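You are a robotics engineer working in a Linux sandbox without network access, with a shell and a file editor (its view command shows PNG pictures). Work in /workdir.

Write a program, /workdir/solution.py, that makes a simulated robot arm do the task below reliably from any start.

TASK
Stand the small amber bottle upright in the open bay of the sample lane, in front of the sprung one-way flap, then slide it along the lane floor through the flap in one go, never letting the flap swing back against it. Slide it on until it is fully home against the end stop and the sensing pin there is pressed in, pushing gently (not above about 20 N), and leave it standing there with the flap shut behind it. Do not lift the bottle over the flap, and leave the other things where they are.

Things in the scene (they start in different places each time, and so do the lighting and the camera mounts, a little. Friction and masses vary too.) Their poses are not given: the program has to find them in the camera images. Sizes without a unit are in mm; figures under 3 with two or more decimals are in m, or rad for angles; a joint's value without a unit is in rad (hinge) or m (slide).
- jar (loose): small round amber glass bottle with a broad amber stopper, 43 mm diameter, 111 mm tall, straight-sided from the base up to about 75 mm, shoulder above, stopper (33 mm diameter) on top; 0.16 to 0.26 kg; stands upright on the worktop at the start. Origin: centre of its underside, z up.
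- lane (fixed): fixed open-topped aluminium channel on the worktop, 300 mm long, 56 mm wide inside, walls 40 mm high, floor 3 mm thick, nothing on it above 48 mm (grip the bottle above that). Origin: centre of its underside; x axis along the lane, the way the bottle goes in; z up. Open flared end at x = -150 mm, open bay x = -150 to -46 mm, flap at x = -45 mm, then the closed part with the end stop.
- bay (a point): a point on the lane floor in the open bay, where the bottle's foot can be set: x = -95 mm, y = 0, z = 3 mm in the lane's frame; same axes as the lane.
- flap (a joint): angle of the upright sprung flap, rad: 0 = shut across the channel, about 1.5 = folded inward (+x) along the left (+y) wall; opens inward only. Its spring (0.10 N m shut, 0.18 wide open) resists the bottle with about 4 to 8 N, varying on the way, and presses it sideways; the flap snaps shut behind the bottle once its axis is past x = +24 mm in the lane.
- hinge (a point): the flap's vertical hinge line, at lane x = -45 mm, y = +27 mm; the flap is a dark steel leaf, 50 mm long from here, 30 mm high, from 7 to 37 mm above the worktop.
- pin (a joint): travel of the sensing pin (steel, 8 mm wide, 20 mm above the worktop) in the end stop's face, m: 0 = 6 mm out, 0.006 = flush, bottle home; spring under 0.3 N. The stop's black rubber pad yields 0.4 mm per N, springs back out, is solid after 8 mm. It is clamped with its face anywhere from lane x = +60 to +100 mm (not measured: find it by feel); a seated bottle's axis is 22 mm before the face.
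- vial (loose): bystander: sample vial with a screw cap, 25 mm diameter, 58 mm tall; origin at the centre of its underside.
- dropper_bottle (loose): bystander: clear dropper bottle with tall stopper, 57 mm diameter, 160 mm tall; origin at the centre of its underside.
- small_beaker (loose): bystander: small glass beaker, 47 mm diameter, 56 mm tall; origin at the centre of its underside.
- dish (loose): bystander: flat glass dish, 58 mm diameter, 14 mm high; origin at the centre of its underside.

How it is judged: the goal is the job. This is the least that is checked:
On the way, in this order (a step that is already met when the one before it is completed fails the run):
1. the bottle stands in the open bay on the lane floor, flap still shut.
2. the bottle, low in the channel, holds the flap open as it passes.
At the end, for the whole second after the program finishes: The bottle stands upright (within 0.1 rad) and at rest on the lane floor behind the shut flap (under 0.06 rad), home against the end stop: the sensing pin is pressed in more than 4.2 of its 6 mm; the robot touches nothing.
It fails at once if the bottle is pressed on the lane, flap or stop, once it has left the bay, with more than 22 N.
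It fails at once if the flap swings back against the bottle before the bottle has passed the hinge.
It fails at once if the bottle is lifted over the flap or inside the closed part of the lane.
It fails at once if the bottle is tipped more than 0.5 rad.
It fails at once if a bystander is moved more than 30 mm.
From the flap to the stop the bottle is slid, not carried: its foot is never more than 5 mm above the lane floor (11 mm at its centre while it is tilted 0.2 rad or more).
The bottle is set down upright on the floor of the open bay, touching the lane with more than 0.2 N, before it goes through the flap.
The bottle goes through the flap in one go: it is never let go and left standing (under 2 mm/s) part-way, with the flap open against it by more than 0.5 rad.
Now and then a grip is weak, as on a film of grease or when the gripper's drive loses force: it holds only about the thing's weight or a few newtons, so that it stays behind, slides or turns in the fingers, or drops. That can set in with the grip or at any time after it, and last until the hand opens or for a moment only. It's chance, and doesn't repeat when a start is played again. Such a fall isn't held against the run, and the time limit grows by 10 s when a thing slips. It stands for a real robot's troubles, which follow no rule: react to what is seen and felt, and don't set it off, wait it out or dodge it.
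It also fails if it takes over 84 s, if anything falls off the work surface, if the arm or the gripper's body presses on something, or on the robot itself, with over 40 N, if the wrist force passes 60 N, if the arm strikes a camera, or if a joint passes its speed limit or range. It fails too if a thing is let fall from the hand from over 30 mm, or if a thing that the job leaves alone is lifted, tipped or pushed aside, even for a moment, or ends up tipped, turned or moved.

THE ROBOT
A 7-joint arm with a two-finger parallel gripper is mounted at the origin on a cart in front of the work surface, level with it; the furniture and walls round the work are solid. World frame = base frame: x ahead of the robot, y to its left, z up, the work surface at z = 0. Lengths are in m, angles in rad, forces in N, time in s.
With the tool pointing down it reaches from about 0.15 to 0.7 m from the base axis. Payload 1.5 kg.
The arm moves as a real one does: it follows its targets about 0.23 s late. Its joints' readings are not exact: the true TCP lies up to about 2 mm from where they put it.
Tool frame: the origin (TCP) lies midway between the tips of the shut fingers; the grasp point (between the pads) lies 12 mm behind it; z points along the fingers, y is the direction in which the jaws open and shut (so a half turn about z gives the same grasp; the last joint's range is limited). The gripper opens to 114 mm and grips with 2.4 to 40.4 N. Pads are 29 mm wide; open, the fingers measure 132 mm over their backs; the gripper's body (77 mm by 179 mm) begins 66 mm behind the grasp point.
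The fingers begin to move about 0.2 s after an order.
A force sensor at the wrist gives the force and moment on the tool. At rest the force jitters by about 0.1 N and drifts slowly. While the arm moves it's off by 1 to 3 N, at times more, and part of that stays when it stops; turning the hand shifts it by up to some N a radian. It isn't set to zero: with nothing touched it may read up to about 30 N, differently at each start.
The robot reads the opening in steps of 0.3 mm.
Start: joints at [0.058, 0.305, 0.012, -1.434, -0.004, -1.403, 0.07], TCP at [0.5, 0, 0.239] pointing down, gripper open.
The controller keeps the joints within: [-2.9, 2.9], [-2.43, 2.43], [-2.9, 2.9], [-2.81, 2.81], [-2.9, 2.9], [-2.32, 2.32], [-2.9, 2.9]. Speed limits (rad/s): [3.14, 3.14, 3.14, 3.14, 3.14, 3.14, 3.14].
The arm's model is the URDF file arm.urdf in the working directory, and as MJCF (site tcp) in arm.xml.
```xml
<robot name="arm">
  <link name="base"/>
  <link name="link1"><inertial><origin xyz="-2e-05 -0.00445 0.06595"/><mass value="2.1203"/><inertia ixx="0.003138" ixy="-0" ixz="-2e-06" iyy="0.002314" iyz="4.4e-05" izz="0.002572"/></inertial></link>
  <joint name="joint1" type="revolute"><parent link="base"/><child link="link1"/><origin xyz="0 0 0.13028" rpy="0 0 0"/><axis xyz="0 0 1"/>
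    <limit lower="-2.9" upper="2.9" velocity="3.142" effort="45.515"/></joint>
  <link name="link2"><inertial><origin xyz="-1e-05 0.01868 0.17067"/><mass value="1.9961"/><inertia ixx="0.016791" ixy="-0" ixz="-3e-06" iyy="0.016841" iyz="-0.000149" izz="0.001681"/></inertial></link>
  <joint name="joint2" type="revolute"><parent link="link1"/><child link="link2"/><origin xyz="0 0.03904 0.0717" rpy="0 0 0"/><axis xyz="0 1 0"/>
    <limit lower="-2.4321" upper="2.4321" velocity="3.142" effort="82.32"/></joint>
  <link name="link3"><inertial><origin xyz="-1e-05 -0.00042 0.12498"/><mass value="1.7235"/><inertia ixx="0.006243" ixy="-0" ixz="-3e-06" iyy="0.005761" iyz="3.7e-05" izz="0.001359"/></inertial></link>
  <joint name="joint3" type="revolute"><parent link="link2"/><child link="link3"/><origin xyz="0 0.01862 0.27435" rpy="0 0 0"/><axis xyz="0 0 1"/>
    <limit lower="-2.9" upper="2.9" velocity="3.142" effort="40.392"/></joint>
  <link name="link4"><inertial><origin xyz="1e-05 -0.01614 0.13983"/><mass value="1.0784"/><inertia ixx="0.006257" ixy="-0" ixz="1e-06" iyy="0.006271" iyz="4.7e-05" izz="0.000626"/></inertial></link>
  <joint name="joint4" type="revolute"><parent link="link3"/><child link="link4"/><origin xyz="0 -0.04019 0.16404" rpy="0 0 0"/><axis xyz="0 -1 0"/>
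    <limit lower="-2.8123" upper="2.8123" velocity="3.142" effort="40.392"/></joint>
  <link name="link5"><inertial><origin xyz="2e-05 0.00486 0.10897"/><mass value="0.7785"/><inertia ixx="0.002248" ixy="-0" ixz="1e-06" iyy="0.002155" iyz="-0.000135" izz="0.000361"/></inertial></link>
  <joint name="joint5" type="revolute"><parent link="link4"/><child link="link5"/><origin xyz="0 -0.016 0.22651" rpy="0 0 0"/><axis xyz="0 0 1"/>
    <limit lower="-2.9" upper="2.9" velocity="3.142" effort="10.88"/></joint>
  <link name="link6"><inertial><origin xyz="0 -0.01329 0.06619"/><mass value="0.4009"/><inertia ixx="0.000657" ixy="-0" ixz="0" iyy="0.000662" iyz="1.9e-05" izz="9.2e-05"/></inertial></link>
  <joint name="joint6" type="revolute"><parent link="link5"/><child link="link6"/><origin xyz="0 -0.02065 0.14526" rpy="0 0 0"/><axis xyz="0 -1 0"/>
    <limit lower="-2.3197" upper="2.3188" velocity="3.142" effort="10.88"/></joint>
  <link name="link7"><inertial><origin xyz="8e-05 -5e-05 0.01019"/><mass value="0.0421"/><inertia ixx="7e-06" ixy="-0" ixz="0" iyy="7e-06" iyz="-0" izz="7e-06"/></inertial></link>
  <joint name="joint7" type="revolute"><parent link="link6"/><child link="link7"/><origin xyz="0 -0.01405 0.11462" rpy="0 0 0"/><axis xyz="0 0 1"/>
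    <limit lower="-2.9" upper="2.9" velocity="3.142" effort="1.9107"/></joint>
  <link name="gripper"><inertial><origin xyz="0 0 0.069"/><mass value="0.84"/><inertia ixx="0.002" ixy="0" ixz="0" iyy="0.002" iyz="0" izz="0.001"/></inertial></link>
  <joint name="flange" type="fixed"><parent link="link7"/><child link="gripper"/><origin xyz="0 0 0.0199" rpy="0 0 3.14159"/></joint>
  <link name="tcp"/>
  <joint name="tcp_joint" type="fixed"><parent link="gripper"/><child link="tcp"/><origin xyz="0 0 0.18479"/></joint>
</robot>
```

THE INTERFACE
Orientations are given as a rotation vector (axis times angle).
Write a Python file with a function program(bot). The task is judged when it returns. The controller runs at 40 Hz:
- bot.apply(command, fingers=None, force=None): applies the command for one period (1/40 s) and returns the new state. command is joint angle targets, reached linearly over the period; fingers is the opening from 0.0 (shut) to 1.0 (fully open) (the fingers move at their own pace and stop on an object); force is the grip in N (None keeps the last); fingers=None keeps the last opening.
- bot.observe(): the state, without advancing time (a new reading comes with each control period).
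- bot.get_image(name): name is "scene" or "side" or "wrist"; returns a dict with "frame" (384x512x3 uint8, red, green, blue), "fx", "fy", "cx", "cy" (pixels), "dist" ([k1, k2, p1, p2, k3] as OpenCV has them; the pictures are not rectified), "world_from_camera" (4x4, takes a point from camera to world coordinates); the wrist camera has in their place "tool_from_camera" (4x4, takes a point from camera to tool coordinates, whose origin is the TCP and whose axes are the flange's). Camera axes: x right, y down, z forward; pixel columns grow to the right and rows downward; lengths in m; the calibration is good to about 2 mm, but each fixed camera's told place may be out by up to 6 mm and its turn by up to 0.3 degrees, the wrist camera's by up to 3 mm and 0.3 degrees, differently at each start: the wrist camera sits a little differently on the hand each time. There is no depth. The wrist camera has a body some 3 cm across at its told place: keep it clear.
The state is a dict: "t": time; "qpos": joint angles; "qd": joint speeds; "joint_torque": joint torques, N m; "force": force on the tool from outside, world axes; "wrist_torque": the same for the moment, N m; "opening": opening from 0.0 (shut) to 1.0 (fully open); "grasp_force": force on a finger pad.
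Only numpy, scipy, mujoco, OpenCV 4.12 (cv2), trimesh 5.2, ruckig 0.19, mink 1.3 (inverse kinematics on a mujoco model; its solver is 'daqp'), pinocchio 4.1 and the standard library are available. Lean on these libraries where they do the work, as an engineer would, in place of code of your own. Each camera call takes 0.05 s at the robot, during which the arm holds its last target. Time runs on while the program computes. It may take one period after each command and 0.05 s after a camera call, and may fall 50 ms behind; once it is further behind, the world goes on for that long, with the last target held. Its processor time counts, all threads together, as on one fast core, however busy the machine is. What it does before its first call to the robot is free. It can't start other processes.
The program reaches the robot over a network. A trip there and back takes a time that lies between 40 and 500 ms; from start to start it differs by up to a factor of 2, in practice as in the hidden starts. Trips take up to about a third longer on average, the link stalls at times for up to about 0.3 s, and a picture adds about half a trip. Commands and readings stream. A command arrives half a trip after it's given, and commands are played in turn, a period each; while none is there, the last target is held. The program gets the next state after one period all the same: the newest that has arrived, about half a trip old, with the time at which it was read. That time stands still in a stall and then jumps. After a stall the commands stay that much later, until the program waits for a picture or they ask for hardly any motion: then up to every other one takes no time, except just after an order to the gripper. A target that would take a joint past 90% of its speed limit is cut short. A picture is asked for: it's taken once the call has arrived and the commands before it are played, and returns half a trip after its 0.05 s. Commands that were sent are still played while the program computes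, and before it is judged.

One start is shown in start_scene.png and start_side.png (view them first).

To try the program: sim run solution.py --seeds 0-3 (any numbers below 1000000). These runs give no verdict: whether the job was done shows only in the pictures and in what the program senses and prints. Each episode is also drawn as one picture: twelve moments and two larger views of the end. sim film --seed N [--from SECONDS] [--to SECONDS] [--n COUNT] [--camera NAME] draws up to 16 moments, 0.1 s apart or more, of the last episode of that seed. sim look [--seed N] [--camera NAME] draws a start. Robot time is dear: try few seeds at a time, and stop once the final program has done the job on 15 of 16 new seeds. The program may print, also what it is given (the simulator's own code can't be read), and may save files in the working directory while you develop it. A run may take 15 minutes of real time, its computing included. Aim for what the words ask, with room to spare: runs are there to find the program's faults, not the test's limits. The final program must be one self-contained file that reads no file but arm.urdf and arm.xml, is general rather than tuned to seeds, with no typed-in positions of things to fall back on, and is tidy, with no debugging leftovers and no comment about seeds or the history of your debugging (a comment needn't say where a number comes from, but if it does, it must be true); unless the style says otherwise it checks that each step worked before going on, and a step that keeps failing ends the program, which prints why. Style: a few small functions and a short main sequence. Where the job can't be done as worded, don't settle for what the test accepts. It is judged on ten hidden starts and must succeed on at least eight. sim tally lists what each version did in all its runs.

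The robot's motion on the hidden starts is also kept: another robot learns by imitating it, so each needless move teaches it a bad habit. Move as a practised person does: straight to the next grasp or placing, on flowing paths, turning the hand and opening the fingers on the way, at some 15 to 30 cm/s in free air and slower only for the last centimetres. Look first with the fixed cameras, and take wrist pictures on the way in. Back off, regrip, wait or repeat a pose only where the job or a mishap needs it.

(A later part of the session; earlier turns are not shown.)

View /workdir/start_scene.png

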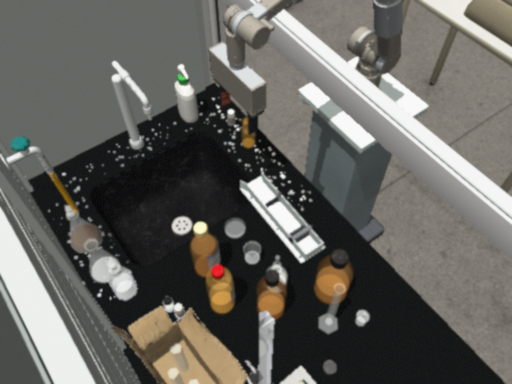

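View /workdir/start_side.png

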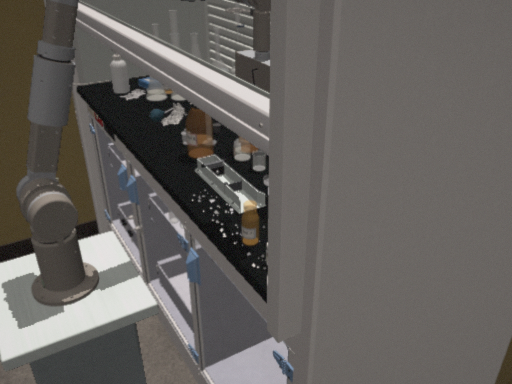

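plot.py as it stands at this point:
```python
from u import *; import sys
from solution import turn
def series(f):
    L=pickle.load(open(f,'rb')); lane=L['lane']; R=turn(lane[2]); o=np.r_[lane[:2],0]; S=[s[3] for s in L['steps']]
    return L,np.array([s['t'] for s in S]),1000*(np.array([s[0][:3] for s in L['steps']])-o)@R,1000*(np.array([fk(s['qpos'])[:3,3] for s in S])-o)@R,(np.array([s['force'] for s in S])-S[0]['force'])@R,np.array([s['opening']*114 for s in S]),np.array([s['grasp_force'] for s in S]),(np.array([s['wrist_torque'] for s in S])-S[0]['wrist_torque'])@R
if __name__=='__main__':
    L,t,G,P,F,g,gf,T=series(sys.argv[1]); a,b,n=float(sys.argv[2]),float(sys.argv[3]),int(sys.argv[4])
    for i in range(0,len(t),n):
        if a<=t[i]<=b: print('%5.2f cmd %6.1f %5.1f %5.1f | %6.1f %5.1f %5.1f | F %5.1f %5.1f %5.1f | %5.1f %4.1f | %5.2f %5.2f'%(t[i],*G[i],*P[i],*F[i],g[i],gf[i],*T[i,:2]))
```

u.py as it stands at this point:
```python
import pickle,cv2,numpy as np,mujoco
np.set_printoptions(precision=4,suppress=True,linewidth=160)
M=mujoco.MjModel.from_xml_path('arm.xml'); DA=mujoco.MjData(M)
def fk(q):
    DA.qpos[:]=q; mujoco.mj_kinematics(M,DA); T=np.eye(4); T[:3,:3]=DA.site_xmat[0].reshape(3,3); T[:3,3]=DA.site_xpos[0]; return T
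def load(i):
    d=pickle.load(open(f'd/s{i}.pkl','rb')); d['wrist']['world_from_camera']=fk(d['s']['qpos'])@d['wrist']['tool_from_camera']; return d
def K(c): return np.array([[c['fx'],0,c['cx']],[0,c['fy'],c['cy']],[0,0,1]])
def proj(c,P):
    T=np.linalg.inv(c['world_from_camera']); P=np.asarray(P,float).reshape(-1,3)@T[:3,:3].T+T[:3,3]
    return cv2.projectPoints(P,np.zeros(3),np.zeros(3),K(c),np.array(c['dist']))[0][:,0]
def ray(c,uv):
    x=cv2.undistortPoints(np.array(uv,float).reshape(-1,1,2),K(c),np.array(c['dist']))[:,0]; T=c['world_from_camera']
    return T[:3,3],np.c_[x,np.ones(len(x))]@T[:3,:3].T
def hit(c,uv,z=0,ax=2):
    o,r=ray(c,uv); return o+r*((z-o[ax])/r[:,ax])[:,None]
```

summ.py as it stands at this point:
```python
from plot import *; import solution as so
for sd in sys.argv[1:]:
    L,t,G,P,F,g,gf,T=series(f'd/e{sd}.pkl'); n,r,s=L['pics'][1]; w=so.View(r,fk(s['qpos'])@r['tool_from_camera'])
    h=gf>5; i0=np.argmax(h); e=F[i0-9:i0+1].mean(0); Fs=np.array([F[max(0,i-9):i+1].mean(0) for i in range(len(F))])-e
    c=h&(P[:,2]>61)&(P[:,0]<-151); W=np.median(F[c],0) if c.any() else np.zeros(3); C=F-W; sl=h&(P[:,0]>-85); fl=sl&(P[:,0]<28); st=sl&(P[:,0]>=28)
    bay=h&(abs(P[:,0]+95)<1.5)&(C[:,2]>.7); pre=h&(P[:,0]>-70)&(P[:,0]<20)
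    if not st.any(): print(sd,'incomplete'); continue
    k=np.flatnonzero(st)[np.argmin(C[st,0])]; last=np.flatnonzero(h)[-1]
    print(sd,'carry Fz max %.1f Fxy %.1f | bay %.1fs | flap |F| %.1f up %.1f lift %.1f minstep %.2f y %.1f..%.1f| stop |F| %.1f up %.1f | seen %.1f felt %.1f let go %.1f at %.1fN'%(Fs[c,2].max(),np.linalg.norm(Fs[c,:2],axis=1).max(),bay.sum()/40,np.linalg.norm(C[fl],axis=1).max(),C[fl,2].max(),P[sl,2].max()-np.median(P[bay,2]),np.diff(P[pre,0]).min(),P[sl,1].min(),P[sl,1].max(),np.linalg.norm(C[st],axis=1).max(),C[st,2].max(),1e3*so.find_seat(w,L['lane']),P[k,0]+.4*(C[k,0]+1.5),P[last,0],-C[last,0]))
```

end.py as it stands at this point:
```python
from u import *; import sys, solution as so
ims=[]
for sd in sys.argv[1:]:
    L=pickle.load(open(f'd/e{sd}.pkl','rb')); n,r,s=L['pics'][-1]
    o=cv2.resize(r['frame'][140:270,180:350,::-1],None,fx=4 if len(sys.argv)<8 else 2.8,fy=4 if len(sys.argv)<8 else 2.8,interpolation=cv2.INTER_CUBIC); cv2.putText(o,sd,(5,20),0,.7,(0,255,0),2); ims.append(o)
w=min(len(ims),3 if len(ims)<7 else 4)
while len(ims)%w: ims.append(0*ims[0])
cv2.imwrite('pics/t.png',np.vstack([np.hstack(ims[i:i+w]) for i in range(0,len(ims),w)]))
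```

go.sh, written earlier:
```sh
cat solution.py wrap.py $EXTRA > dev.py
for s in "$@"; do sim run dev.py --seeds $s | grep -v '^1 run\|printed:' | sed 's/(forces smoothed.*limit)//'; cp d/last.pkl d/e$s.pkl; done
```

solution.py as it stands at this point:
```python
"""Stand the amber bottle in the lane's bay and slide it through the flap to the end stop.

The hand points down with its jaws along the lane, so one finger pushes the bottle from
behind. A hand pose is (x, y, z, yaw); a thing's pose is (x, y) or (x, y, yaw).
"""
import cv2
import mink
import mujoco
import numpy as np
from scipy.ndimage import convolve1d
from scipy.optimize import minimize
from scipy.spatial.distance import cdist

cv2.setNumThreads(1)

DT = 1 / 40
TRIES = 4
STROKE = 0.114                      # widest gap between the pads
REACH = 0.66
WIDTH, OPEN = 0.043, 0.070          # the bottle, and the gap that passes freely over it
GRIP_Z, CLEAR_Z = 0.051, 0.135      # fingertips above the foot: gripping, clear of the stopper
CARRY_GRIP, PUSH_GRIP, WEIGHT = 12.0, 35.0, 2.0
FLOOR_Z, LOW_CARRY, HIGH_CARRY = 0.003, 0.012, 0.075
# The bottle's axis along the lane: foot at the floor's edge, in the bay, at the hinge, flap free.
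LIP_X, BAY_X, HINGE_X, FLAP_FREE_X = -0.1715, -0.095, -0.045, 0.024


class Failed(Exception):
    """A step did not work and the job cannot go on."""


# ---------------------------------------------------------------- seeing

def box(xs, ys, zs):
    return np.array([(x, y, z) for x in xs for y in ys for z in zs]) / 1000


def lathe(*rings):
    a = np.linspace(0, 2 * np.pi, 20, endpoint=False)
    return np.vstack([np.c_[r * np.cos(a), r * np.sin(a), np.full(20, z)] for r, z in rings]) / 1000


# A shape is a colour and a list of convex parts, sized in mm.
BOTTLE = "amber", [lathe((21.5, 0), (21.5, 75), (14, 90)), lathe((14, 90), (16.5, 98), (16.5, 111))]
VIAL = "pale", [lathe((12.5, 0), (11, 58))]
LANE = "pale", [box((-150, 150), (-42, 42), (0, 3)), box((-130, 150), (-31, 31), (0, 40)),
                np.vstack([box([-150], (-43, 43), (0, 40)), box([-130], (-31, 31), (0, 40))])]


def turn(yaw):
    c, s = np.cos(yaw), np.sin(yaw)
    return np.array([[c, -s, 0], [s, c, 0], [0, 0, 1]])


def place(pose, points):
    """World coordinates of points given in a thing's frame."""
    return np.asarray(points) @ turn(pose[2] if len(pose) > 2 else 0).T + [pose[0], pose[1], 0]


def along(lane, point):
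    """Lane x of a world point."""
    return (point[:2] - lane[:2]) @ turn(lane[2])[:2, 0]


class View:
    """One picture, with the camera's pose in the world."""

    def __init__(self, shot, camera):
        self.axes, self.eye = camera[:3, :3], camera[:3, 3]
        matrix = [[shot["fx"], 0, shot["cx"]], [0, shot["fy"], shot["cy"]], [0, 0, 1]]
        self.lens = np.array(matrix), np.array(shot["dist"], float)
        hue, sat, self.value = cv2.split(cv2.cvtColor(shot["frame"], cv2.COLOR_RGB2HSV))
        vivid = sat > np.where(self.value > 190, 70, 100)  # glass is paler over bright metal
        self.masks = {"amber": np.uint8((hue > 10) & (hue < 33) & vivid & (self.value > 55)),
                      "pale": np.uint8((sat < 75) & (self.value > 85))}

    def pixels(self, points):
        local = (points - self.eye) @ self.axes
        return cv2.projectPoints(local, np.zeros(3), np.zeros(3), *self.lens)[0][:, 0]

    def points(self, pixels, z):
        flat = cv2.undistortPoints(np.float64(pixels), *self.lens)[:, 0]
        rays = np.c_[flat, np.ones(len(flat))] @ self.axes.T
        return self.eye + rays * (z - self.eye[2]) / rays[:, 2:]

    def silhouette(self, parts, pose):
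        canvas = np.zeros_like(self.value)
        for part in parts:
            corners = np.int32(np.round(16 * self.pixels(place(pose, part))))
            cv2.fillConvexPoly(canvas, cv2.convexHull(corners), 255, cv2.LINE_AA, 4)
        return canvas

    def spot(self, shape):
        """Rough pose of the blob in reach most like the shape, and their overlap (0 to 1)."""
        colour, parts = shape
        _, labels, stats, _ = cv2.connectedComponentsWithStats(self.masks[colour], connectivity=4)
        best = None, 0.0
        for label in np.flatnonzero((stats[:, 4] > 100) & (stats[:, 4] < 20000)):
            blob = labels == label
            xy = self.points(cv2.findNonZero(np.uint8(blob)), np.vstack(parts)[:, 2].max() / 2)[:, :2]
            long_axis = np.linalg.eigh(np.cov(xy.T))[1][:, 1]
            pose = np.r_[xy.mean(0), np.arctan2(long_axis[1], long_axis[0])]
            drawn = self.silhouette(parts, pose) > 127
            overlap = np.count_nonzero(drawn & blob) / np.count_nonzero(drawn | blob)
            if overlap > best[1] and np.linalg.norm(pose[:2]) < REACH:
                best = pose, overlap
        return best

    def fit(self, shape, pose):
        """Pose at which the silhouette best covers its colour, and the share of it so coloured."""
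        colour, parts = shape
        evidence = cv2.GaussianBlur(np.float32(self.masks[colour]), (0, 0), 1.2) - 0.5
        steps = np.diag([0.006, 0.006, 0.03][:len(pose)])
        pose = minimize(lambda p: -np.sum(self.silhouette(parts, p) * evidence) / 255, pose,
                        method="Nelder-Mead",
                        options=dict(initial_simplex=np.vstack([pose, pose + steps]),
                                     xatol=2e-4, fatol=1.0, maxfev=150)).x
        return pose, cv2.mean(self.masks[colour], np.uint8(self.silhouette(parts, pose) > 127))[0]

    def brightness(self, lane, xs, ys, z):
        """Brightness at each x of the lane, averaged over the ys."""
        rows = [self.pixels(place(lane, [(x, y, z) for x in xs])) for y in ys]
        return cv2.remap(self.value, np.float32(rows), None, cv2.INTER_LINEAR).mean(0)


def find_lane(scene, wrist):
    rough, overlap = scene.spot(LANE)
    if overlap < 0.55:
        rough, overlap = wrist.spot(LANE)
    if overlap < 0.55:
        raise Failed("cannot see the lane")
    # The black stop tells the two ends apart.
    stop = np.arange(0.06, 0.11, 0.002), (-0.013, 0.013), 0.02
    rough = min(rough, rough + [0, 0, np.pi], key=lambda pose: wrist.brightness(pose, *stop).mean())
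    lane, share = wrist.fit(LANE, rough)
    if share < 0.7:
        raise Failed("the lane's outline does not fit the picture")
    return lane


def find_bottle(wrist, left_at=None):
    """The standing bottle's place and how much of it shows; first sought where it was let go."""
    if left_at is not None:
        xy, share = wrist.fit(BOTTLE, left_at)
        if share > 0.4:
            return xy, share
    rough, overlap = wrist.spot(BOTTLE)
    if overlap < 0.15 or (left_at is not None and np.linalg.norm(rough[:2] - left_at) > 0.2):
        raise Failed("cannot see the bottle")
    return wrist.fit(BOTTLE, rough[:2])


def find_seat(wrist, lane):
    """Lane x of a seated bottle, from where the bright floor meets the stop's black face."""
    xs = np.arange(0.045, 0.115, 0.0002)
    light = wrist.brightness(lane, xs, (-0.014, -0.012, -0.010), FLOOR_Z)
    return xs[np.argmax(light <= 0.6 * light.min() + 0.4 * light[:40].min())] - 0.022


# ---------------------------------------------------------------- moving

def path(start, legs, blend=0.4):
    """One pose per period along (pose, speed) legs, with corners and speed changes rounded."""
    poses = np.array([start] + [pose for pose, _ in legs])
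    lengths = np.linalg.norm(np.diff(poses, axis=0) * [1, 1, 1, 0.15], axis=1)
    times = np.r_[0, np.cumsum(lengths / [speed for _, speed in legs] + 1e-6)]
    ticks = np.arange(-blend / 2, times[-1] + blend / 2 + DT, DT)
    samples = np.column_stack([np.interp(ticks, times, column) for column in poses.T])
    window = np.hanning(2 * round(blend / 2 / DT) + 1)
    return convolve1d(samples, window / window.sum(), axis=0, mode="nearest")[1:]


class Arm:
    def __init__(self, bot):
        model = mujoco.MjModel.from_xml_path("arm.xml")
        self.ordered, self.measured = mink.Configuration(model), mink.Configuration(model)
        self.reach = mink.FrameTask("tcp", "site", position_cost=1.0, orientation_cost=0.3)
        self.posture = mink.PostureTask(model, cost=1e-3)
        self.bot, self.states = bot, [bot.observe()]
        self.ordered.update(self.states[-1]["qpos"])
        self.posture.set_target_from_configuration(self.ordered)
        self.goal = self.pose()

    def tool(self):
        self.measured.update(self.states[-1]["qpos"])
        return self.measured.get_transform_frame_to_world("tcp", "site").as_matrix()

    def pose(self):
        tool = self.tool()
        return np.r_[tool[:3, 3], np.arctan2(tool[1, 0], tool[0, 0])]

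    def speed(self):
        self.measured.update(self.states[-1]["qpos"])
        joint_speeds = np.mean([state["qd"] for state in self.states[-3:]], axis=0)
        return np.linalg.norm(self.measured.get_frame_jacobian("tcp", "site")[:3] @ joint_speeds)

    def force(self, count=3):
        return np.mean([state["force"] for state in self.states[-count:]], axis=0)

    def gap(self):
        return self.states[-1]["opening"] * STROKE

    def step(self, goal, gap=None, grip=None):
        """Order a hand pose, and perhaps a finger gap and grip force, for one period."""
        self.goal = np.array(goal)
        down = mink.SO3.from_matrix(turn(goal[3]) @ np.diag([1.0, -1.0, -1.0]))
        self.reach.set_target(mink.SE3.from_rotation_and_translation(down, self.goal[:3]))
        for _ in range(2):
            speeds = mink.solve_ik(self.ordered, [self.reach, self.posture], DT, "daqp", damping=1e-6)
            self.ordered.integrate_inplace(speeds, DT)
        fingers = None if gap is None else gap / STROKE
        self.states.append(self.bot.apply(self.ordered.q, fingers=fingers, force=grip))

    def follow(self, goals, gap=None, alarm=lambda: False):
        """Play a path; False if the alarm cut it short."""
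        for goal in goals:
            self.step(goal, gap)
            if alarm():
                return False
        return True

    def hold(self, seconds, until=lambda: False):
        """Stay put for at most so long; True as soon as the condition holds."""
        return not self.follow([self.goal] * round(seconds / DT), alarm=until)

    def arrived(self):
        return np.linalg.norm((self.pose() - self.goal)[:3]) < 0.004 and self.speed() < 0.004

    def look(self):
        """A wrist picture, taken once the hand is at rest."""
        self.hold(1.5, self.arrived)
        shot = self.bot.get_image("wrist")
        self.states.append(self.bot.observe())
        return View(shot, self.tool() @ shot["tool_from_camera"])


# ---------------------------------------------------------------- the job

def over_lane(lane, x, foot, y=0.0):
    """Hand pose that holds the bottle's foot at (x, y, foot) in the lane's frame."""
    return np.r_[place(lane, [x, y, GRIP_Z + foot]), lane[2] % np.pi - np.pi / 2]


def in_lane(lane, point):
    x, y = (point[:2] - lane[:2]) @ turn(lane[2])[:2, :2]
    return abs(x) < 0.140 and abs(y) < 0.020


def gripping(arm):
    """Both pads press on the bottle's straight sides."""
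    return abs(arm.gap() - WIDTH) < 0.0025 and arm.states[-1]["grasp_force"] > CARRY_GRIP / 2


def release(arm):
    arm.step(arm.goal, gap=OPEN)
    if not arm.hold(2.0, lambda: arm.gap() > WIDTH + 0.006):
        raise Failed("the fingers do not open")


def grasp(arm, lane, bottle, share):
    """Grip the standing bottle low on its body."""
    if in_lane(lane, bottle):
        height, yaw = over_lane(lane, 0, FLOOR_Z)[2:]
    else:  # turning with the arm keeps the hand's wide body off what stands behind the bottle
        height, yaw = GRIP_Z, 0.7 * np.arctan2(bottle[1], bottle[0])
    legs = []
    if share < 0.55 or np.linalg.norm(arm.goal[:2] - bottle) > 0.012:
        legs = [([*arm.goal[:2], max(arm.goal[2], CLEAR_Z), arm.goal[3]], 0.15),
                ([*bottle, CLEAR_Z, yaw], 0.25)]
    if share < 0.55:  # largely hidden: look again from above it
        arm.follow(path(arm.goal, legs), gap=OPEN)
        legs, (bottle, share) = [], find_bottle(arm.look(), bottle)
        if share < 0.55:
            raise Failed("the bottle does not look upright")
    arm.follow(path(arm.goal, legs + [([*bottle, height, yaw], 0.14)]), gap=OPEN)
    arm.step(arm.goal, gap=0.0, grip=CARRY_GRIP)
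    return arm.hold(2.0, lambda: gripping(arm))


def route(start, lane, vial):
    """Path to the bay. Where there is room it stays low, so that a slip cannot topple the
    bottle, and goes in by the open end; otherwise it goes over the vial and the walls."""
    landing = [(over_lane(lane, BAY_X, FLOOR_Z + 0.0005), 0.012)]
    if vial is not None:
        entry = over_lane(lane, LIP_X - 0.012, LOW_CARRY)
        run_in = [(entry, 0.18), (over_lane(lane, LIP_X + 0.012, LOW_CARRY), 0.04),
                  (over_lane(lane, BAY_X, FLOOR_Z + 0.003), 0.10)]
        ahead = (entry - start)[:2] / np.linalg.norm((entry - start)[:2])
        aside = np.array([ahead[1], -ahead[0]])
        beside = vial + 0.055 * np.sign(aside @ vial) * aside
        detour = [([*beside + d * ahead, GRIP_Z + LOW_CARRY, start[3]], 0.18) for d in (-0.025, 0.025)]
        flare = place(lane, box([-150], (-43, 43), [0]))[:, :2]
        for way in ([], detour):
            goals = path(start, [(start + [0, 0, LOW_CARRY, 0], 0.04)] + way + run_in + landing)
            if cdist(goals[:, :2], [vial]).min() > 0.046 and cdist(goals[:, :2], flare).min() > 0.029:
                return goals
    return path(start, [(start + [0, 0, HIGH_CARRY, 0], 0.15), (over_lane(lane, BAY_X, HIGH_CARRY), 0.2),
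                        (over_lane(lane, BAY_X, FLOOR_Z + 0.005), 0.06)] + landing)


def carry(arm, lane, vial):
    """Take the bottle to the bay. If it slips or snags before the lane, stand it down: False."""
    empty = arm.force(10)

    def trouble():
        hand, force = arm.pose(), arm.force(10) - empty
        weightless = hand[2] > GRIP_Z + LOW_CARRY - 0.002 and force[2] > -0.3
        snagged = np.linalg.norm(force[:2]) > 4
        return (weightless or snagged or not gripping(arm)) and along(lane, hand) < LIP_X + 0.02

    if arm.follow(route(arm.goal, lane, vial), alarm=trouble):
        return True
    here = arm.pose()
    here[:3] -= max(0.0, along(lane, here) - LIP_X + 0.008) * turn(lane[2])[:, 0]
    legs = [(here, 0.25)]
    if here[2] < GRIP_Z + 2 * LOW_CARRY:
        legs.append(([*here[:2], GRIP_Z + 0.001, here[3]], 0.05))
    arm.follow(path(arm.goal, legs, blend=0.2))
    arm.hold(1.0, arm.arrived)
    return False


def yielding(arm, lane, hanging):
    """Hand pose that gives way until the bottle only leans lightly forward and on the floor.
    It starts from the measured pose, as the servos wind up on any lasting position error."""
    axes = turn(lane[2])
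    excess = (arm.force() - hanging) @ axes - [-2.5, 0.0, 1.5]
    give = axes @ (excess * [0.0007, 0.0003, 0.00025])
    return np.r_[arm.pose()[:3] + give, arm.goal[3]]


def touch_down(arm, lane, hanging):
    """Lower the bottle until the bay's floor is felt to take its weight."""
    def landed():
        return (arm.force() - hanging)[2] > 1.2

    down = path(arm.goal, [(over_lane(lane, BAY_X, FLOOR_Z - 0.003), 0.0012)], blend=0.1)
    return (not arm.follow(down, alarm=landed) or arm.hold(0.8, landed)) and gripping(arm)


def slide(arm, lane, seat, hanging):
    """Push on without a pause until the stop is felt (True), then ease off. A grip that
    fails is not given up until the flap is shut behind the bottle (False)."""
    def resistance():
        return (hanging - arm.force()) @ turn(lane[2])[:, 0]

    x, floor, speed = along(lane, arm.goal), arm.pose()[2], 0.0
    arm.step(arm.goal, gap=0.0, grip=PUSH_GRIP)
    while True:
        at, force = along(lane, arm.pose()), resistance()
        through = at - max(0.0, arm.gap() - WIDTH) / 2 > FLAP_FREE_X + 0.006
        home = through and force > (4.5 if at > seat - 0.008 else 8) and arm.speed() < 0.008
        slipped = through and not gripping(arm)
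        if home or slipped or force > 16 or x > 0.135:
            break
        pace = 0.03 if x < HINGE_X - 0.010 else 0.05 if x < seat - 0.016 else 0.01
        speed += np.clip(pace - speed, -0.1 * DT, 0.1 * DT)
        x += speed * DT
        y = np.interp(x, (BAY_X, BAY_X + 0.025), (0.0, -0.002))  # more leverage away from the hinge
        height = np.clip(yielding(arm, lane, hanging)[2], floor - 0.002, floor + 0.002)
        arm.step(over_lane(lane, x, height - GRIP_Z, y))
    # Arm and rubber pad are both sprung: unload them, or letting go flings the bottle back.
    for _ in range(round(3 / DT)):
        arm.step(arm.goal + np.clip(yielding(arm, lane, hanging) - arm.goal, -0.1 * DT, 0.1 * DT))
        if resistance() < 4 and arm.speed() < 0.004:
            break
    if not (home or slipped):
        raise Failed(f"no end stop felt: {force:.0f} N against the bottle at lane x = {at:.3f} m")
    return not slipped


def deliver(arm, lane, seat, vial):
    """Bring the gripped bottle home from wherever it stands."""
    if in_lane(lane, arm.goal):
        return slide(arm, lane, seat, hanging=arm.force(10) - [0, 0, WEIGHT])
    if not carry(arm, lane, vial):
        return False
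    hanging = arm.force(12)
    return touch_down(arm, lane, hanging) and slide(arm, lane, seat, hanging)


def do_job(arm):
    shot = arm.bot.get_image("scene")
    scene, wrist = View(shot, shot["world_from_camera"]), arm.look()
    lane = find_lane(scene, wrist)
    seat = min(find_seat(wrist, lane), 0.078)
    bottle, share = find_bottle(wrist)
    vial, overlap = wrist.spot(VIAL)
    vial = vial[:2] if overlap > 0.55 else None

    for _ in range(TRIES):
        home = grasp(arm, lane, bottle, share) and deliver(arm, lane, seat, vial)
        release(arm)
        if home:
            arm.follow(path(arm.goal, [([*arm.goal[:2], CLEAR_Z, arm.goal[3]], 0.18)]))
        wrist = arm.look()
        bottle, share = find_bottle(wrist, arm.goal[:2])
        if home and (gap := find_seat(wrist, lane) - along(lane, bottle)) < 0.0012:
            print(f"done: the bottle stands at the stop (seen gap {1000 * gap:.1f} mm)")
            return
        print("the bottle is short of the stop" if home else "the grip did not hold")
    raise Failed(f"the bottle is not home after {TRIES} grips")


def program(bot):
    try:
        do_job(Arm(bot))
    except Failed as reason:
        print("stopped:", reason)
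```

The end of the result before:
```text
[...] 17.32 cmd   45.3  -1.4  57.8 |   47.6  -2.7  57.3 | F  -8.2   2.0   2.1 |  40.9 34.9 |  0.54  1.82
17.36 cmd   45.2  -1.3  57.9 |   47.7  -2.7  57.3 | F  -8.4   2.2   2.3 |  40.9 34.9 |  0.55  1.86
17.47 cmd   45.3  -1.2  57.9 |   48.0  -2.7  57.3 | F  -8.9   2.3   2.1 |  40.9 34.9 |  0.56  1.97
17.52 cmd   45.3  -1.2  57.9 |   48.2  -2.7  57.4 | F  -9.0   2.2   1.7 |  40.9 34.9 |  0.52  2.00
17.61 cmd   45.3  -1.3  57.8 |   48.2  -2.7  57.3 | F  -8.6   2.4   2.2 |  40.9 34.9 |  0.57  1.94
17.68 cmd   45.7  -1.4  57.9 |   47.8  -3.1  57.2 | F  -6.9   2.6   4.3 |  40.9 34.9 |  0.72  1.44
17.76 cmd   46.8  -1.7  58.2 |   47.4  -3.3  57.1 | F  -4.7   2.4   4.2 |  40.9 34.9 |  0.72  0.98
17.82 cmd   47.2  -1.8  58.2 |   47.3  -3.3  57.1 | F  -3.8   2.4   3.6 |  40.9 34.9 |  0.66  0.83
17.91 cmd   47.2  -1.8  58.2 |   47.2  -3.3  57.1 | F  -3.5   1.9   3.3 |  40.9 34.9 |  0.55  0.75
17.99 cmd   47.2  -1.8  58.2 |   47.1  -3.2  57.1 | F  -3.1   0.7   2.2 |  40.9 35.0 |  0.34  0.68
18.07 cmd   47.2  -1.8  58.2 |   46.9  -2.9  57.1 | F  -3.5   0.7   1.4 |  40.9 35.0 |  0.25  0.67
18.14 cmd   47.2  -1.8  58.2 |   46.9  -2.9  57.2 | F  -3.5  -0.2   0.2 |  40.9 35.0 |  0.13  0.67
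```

```bash
cd /workdir; python plot.py d/e3.pkl 3.2 14 5 | cut -c1-100; python - <<'E'
from u import *; import solution as so
L=pickle.load(open('d/e3.pkl','rb')); n,r,s=L['pics'][2]
w=so.View(r,fk(s['qpos'])@r['tool_from_camera']); b,sh=so.find_bottle(w,fk(s['qpos'])[:2,3]); print(b,sh,fk(s['qpos'])[:3,3])
o=r['frame'][:,:,::-1].copy(); o[cv2.Canny(w.silhouette(so.BOTTLE[1],b),100,200)>0]=(0,0,255); cv2.imwrite('pics/t.png',cv2.resize(o,None,fx=2,fy=2))
E
```

View /workdir/pics/t.png

```text
 3.30 cmd -234.0  51.8  51.2 | -234.3  51.7  51.4 | F  -0.8  -0.1   0.4 |  42.2 12.0 |  0.03  0.01
 3.43 cmd -234.0  51.8  53.4 | -234.3  51.7  51.4 | F  -0.8   0.1   1.2 |  42.2 12.0 |  0.05  0.05
 3.55 cmd -233.9  51.7  58.0 | -234.3  51.7  51.4 | F  -0.8   0.2   2.5 |  42.2 12.0 |  0.07  0.05
 3.65 cmd -230.3  48.0  61.8 | -234.3  51.7  51.3 | F  -0.9   0.2   2.7 |  42.2 12.0 |  0.08  0.05
 3.78 cmd -218.4  35.8  63.0 | -234.4  51.7  51.2 | F  -0.7  -0.1   0.3 |  42.8 12.0 |  0.02  0.11
 3.93 cmd -202.9  19.9  63.0 | -234.3  52.4  51.3 | F  -0.6  -1.2  -0.5 |  42.8 12.0 | -0.10  0.09
 4.06 cmd -188.8   6.1  63.0 | -233.5  54.7  54.5 | F  -1.2  -0.0  -0.3 |  42.8 12.0 |  0.02  0.07
 4.18 cmd -180.0   0.4  63.0 | -230.2  48.7  59.4 | F  -1.0   0.3  -1.8 |  42.8 12.0 |  0.11  0.12
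 4.29 cmd -174.7   0.0  63.0 | -221.4  37.7  63.1 | F  -1.2  -0.6  -0.9 |  42.8 12.0 |  0.03  0.17
 4.43 cmd -169.7   0.0  63.0 | -205.8  22.3  63.9 | F  -0.9   0.6  -0.2 |  42.8 12.0 |  0.10  0.21
 4.56 cmd -165.7  -0.0  63.0 | -195.0   9.8  64.1 | F  -1.7  -0.1  -0.1 |  42.8 12.0 |  0.07  0.43
 4.67 cmd -177.6   4.6  63.4 | -186.6   4.2  63.9 | F  -2.1  -0.0   1.2 |  42.8 12.0 |  0.11  0.50
 4.80 cmd -196.2  11.7  61.9 | -179.4   1.3  63.7 | F  -2.0   0.2   1.2 |  42.8 12.0 |  0.14  0.58
 4.92 cmd -196.8  11.9  55.8 | -176.1   0.7  63.7 | F  -3.5   0.5   1.8 |  42.8 12.0 |  0.18  0.77
 5.06 cmd -196.8  11.9  52.1 | -171.5   0.3  63.6 | F  -2.7  -0.0   3.2 |  43.1 12.0 |  0.15  0.68
 5.18 cmd -196.8  11.9  52.0 | -173.2   0.7  62.2 | F  -1.1  -1.6   1.2 |  42.8 12.0 | -0.17  0.17
 5.30 cmd -196.8  11.9  52.0 | -181.2   9.7  58.9 | F  -0.8   1.0  -0.5 |  42.8 12.0 |  0.14  0.08
 5.42 cmd -196.8  11.9  52.0 | -192.6  10.5  56.0 | F  -1.7  -0.2  -0.4 |  42.8 12.0 | -0.00  0.16
 5.54 cmd -196.8  11.9  52.0 | -194.5  11.2  54.5 | F  -0.1  -0.4  -0.7 |  42.8 12.0 |  0.01  0.00
 5.67 cmd -196.8  11.9  52.0 | -195.6  10.6  53.9 | F   0.3  -0.0  -0.3 |  42.8 12.0 | -0.01 -0.06
 5.81 cmd -196.8  11.9  52.0 | -195.5  10.1  53.7 | F   0.1  -0.6   0.3 |  42.8  0.3 | -0.05 -0.08
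 5.93 cmd -196.8  11.9  52.0 | -193.9  10.4  53.2 | F   1.4  -0.6   0.2 |  42.8  0.4 | -0.07 -0.18
 6.05 cmd -196.8  11.9  52.0 | -195.2  11.0  52.7 | F   0.3  -0.4   0.5 |  42.8  0.3 | -0.08 -0.09
 6.18 cmd -196.8  11.9  52.0 | -195.9  11.5  52.3 | F   0.5  -0.8   0.7 |  42.8  0.4 | -0.07 -0.13
 6.30 cmd -196.8  11.9  52.0 | -196.6  11.9  52.0 | F  -0.2  -0.5   0.1 |  44.7  0.1 | -0.04 -0.01
 6.43 cmd -196.8  11.9  52.0 | -197.3  12.3  51.7 | F  -0.1  -0.7  -0.3 |  57.8  0.1 | -0.07 -0.03
 7.02 cmd -196.8  11.9  52.3 | -198.1  12.6  51.6 | F  -0.2   0.1  -0.2 |  69.9  0.0 |  0.01 -0.00
 7.14 cmd -196.8  11.9  58.5 | -198.0  12.7  51.6 | F  -0.3   0.1  -0.4 |  69.9  0.0 |  0.01 -0.01
 7.27 cmd -196.8  11.9  74.5 | -198.1  12.7  51.6 | F  -0.3  -0.0  -0.3 |  69.9  0.0 |  0.01  0.00
 7.32 cmd -196.8  11.9  93.2 | -198.1  12.7  51.6 | F  -0.3   0.1  -0.4 |  69.9  0.0 |  0.01  0.00
 7.52 cmd -196.7  12.0 112.0 | -198.1  14.3  51.6 | F  -0.2  -0.6  -0.9 |  69.9  0.0 | -0.01 -0.00
 7.64 cmd -193.7  13.0 127.5 | -198.2  17.0  55.5 | F  -0.3   0.2  -0.7 |  69.9  0.0 |  0.02 -0.00
 7.77 cmd -186.6  15.4 126.9 | -198.1  14.4  65.9 | F  -0.7   0.1  -0.9 |  69.9  0.0 |  0.01  0.00
 7.89 cmd -184.1  16.3 111.7 | -198.1  12.0  81.9 | F  -0.8   0.3   0.4 |  69.9  0.0 |  0.02  0.00
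 8.02 cmd -184.1  16.3  94.2 | -198.2  11.7  99.4 | F  -0.6   0.2   0.3 |  69.9  0.0 |  0.00 -0.01
 8.13 cmd -184.1  16.3  76.7 | -198.1  12.0 114.5 | F  -1.1   0.1  -0.1 |  69.9  0.0 | -0.00  0.00
 8.27 cmd -184.1  16.3  60.4 | -192.5  13.6 122.3 | F  -0.0   0.1   0.3 |  69.9  0.0 |  0.01 -0.02
 8.39 cmd -184.1  16.3  52.0 | -185.1  13.8 119.2 | F  -0.2   0.5   1.1 |  69.9  0.0 |  0.02 -0.08
 8.50 cmd -184.1  16.3  51.0 | -184.1  14.0 108.4 | F  -0.2  -0.3   0.2 |  69.9  0.0 |  0.02 -0.01
 8.62 cmd -184.1  16.3  51.0 | -183.7  15.0  92.0 | F  -0.1  -0.1  -0.0 |  69.9  0.0 |  0.01 -0.00
 8.77 cmd -184.1  16.3  51.0 | -183.3  15.2  73.7 | F   0.1   0.2  -0.6 |  69.9  0.0 |  0.01 -0.01
 8.88 cmd -184.1  16.3  51.0 | -183.0  15.6  62.1 | F  -0.7  -0.2  -0.8 |  69.9  0.0 |  0.00 -0.01
 9.02 cmd -184.1  16.3  51.0 | -182.9  15.9  55.2 | F  -0.2  -0.3  -0.6 |  69.9  0.0 |  0.01 -0.00
 9.14 cmd -184.1  16.3  51.0 | -183.3  16.0  52.7 | F  -0.4  -0.1  -0.3 |  63.9  0.0 |  0.01 -0.01
 9.27 cmd -184.1  16.3  51.0 | -183.5  16.1  51.7 | F  -0.3   0.2  -0.2 |  50.5  0.0 |  0.02  0.00
 9.39 cmd -184.1  16.3  51.0 | -183.9  16.2  51.4 | F  -0.3   0.3   0.3 |  41.2 12.0 |  0.02 -0.07
 9.52 cmd -184.1  16.3  51.4 | -183.9  16.2  51.4 | F  -0.5  -0.0   0.9 |  41.2 12.0 |  0.02  0.01
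 9.63 cmd -184.1  16.3  54.2 | -183.9  16.2  51.4 | F  -0.3   0.0   1.5 |  41.2 12.0 |  0.04 -0.02
 9.76 cmd -184.1  15.9  58.9 | -183.9  16.1  51.4 | F  -0.2   0.1   2.0 |  41.2 12.0 |  0.06 -0.07
 9.88 cmd -183.6   9.8  62.3 | -183.9  16.1  51.4 | F  -0.3   0.1   2.5 |  41.2 12.0 |  0.06 -0.05
10.02 cmd -180.9   1.5  63.0 | -183.9  16.2  51.4 | F  -0.0  -0.2   2.2 |  41.2 12.0 |  0.00 -0.05
10.14 cmd -176.1  -0.0  63.0 | -183.9  16.9  51.6 | F  -0.1  -0.9  -1.7 |  41.2 12.0 | -0.21  0.01
10.26 cmd -171.1   0.0  63.0 | -184.1  20.6  53.7 | F  -0.9   1.6  -2.8 |  41.2 11.9 |  0.19  0.01
10.36 cmd -166.1  -0.0  63.0 | -184.0  12.4  58.6 | F  -0.8   0.4  -2.7 |  41.2 11.9 | -0.01  0.03
10.52 cmd -160.3  -0.0  62.9 | -182.9   3.2  63.6 | F  -0.2   0.1  -2.4 |  41.2 11.9 | -0.03  0.01
10.64 cmd -150.9  -0.0  62.2 | -179.9   1.1  63.8 | F  -0.6   0.2  -3.0 |  41.2 11.9 | -0.02  0.01
10.77 cmd -138.7   0.0  61.1 | -173.4   0.3  63.4 | F  -0.3   0.0  -3.0 |  41.2 11.9 | -0.03 -0.00
10.88 cmd -126.2  -0.0  59.9 | -167.9   0.1  63.2 | F  -0.3  -0.0  -2.8 |  41.2 11.9 | -0.02  0.01
11.01 cmd -113.8  -0.0  58.7 | -161.6   0.0  62.9 | F  -0.6  -0.6  -2.8 |  41.2 11.9 | -0.02  0.03
11.12 cmd -102.1  -0.0  57.6 | -153.9  -0.1  62.3 | F  -0.6  -0.7  -3.0 |  41.2 11.9 | -0.13  0.13
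11.27 cmd  -95.8  -0.0  56.2 | -144.2  -2.2  62.1 | F  -1.9  -1.9  -2.8 |  41.2 12.0 | -0.48  0.42
11.38 cmd  -95.0  -0.0  55.0 | -136.9  -2.8  61.7 | F  -4.1  -3.4  -1.1 |  41.2 12.0 | -0.63  0.82
11.51 cmd  -95.0  -0.0  54.5 | -116.6  -1.0  59.3 | F  -1.5  -2.7  -2.1 |  41.2 12.0 | -0.52  0.33
11.64 cmd  -95.0  -0.0  54.5 | -101.1  -0.5  58.1 | F  -0.9  -3.0  -1.4 |  41.2 12.0 | -0.58  0.18
11.77 cmd  -95.0  -0.0  54.4 |  -99.1  -0.8  57.4 | F  -1.1  -1.7   2.6 |  41.2 12.0 | -0.32  0.04
11.89 cmd  -94.1  -0.1  58.3 |  -98.8  -1.1  57.2 | F  -1.5  -1.6   5.8 |  41.2 12.1 | -0.20  0.36
12.02 cmd  -91.6  -0.3  58.7 |  -98.7  -1.3  57.1 | F  -2.3  -1.2   7.0 |  41.2 12.1 | -0.15  0.55
12.13 cmd  -87.9  -0.6  58.9 |  -98.7  -1.5  57.1 | F  -2.6  -1.2   6.7 |  40.6 35.0 | -0.15  0.63
12.26 cmd  -84.1  -0.9  58.5 |  -98.7  -1.2  57.2 | F  -2.7  -1.6   4.0 |  40.6 35.0 | -0.28  0.62
12.39 cmd  -80.4  -1.2  57.8 |  -97.9  -0.9  57.4 | F  -3.2  -2.4   1.3 |  40.6 35.0 | -0.51  0.71
12.52 cmd  -76.6  -1.5  57.4 |  -92.9  -0.7  57.6 | F  -2.3  -2.9  -1.4 |  40.6 34.9 | -0.63  0.42
12.63 cmd  -72.9  -1.8  57.5 |  -87.6  -0.5  58.2 | F  -2.0  -3.2  -2.1 |  40.6 34.9 | -0.64  0.34
12.77 cmd  -69.1  -2.0  57.9 |  -81.9  -0.5  58.3 | F  -1.9  -2.7  -1.6 |  40.6 34.9 | -0.61  0.34
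12.89 cmd  -65.4  -2.0  57.6 |  -78.9  -0.6  57.9 | F  -1.7  -2.7  -2.0 |  40.6 34.9 | -0.56  0.33
12.99 cmd  -61.6  -2.0  57.2 |  -76.5  -0.7  57.6 | F  -1.7  -2.4  -1.4 |  40.6 34.9 | -0.48  0.37
13.14 cmd  -57.9  -2.0  57.3 |  -72.9  -0.9  57.6 | F  -1.7  -1.7  -1.4 |  40.6 34.9 | -0.36  0.34
13.26 cmd  -54.1  -2.0  57.2 |  -69.8  -1.0  57.5 | F  -2.0  -1.0  -1.6 |  40.6 34.9 | -0.28  0.31
13.39 cmd  -49.1  -2.0  57.3 |  -67.9  -1.0  57.5 | F  -2.5  -0.9  -0.7 |  40.6 34.9 | -0.14  0.51
13.48 cmd  -42.9  -2.0  57.4 |  -67.8  -1.0  57.5 | F  -3.6  -1.4  -0.5 |  40.6 35.0 | -0.22  0.74
13.62 cmd  -36.6  -2.0  57.3 |  -67.0  -0.9  57.6 | F  -6.9  -1.6  -0.3 |  40.6 35.0 | -0.28  1.39
13.77 cmd  -30.4  -2.0  57.7 |  -64.2  -1.0  57.5 | F  -8.0  -0.4   0.9 |  40.6 34.9 | -0.18  1.62
13.89 cmd  -24.1  -2.0  57.7 |  -61.9  -0.9  57.6 | F  -9.8  -0.8   0.6 |  40.6 34.9 | -0.16  2.02
[ 0.4677 -0.0062] 0.7286213839143796 [ 0.4701 -0.02    0.0516]
```

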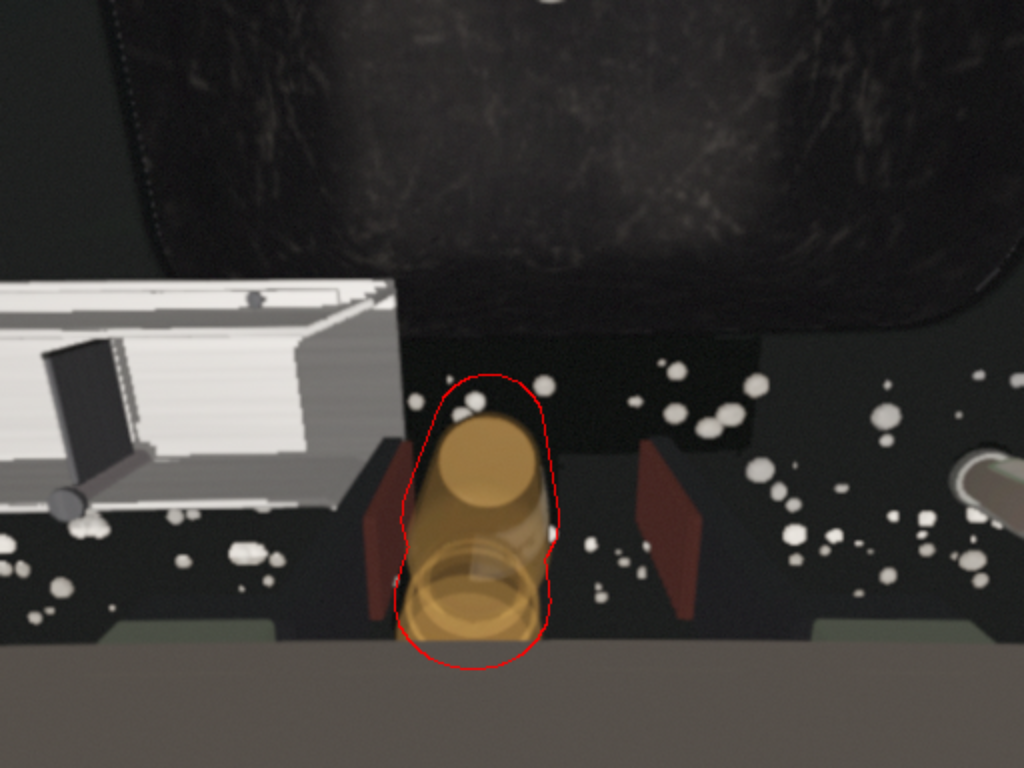

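```bash
cd /workdir; python - <<'E'
s=open('solution.py').read()
def R(a,b):
    global s
    assert a in s,a
    s=s.replace(a,b)
R('''    legs = []
    if share < 0.55 or np.linalg.norm(arm.goal[:2] - bottle) > 0.012:
        legs = [([*arm.goal[:2], max(arm.goal[2], CLEAR_Z), arm.goal[3]], 0.15),
                ([*bottle, CLEAR_Z, yaw], 0.25)]
    if share < 0.55:  # largely''','''    legs = [([*bottle, CLEAR_Z, yaw], 0.25)]
    if share < 0.65:  # partly''')
R('''def release(arm):
''','''def release(arm):
    """Let go and rise clear of the stopper, from where the camera sees the whole bottle."""
''')
R('''        raise Failed("the fingers do not open")
''','''        raise Failed("the fingers do not open")
    arm.follow(path(arm.goal, [([*arm.goal[:2], CLEAR_Z, arm.goal[3]], 0.18)]))
''')
R('''        if home:
            arm.follow(path(arm.goal, [([*arm.goal[:2], CLEAR_Z, arm.goal[3]], 0.18)]))
''','')
R('''    """Push on without a pause until the stop is felt (True), then ease off. A grip that
    fails is not given up until the flap is shut behind the bottle (False)."""''','''    """Push on without a pause until the stop is felt (True) or the grip fails (False), then
    ease off. Inside the open flap a weak grip is kept for as long as it still pushes."""''')
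R('''        through = at - max(0.0, arm.gap() - WIDTH) / 2 > FLAP_FREE_X + 0.006
''','''        through = at > FLAP_FREE_X + 0.008
''')
R("slipped = through and not gripping(arm)","slipped = not gripping(arm) and (at < HINGE_X or through or arm.gap() > WIDTH + 0.008)")
R("force > 16","force > 18")
R("FLOOR_Z + 0.003), 0.10)","FLOOR_Z + 0.003), 0.08)")
open('solution.py','w').write(s)
E
t(){ (cat fault.py; echo "_MODE='$1';_AT=$2")>f.py; EXTRA=f.py bash go.sh $3; }; t loose -1 3; t weak -0.08 6; bash go.sh 20 21 22 23;  python summ.py 3 6 20 21 22 23; python end.py 3 6 20 21 22 23
```

View /workdir/pics/t.png

```text
seed 3: ran (23.67 s, 0.05 s of it while the program computed)
  peaks : {'wrist_N': 8.45, 'joint_speed': 0.2}
    FAULT loose 3.2417
    the grip did not hold
    done: the bottle stands at the stop (seen gap -0.7 mm)
seed 3 drawn, picture: /workdir/pics/film_26_3.png
seed 6: ran (23.73 s)
  peaks : {'wrist_N': 10.66, 'joint_speed': 0.22}
    FAULT weak 7.975
    the grip did not hold
    done: the bottle stands at the stop (seen gap 0.0 mm)
seed 6 drawn, picture: /workdir/pics/film_27_6.png
seed 20: ran (18.46 s)
  peaks : {'wrist_N': 8.9, 'joint_speed': 0.19}
    done: the bottle stands at the stop (seen gap -0.9 mm)
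seed 20 drawn, picture: /workdir/pics/film_28_20.png
seed 21: ran (16.95 s)
  peaks : {'wrist_N': 8.62, 'joint_speed': 0.16}
    done: the bottle stands at the stop (seen gap -0.9 mm)
seed 21 drawn, picture: /workdir/pics/film_29_21.png
seed 22: ran (19.73 s, 0.05 s of it while the program computed)
  peaks : {'wrist_N': 9.41, 'joint_speed': 0.12}
    done: the bottle stands at the stop (seen gap -0.8 mm)
seed 22 drawn, picture: /workdir/pics/film_30_22.png
seed 23: ran (16.8 s)
  peaks : {'wrist_N': 11.15, 'joint_speed': 0.17}
    done: the bottle stands at the stop (seen gap -0.6 mm)
seed 23 drawn, picture: /workdir/pics/film_31_23.png
3 carry Fz max 3.1 Fxy 2.2 | bay 0.8s | flap |F| 8.0 up 1.9 lift 1.2 minstep -0.06 y -6.8..4.8| stop |F| 8.0 up 6.0 | seen 46.0 felt 45.1 let go 45.6 at 1.5N
6 carry Fz max -1.8 Fxy 0.9 | bay 1.0s | flap |F| 11.3 up 8.5 lift 0.1 minstep 0.00 y -3.0..3.2| stop |F| 10.9 up 9.3 | seen 55.0 felt 36.4 let go 51.3 at 2.3N
20 carry Fz max -1.7 Fxy 0.5 | bay 1.1s | flap |F| 8.4 up 5.5 lift 0.4 minstep -0.01 y -5.5..4.1| stop |F| 10.1 up 7.3 | seen 82.0 felt 79.3 let go 80.8 at 2.4N
21 carry Fz max -1.3 Fxy 1.0 | bay 1.1s | flap |F| 8.8 up 4.0 lift 0.3 minstep -0.01 y -5.1..1.2| stop |F| 8.5 up 6.5 | seen 45.0 felt 43.9 let go 44.8 at 1.9N
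22 carry Fz max -1.8 Fxy 0.7 | bay 1.0s | flap |F| 10.5 up 6.2 lift 0.8 minstep -0.06 y -6.9..2.8| stop |F| 8.8 up 7.2 | seen 72.6 felt 73.3 let go 74.7 at 2.8N
23 carry Fz max -1.9 Fxy 0.9 | bay 0.8s | flap |F| 12.0 up 5.2 lift 0.2 minstep -0.04 y -3.9..2.3| stop |F| 8.0 up 6.6 | seen 49.8 felt 46.9 let go 48.3 at 2.9N
```

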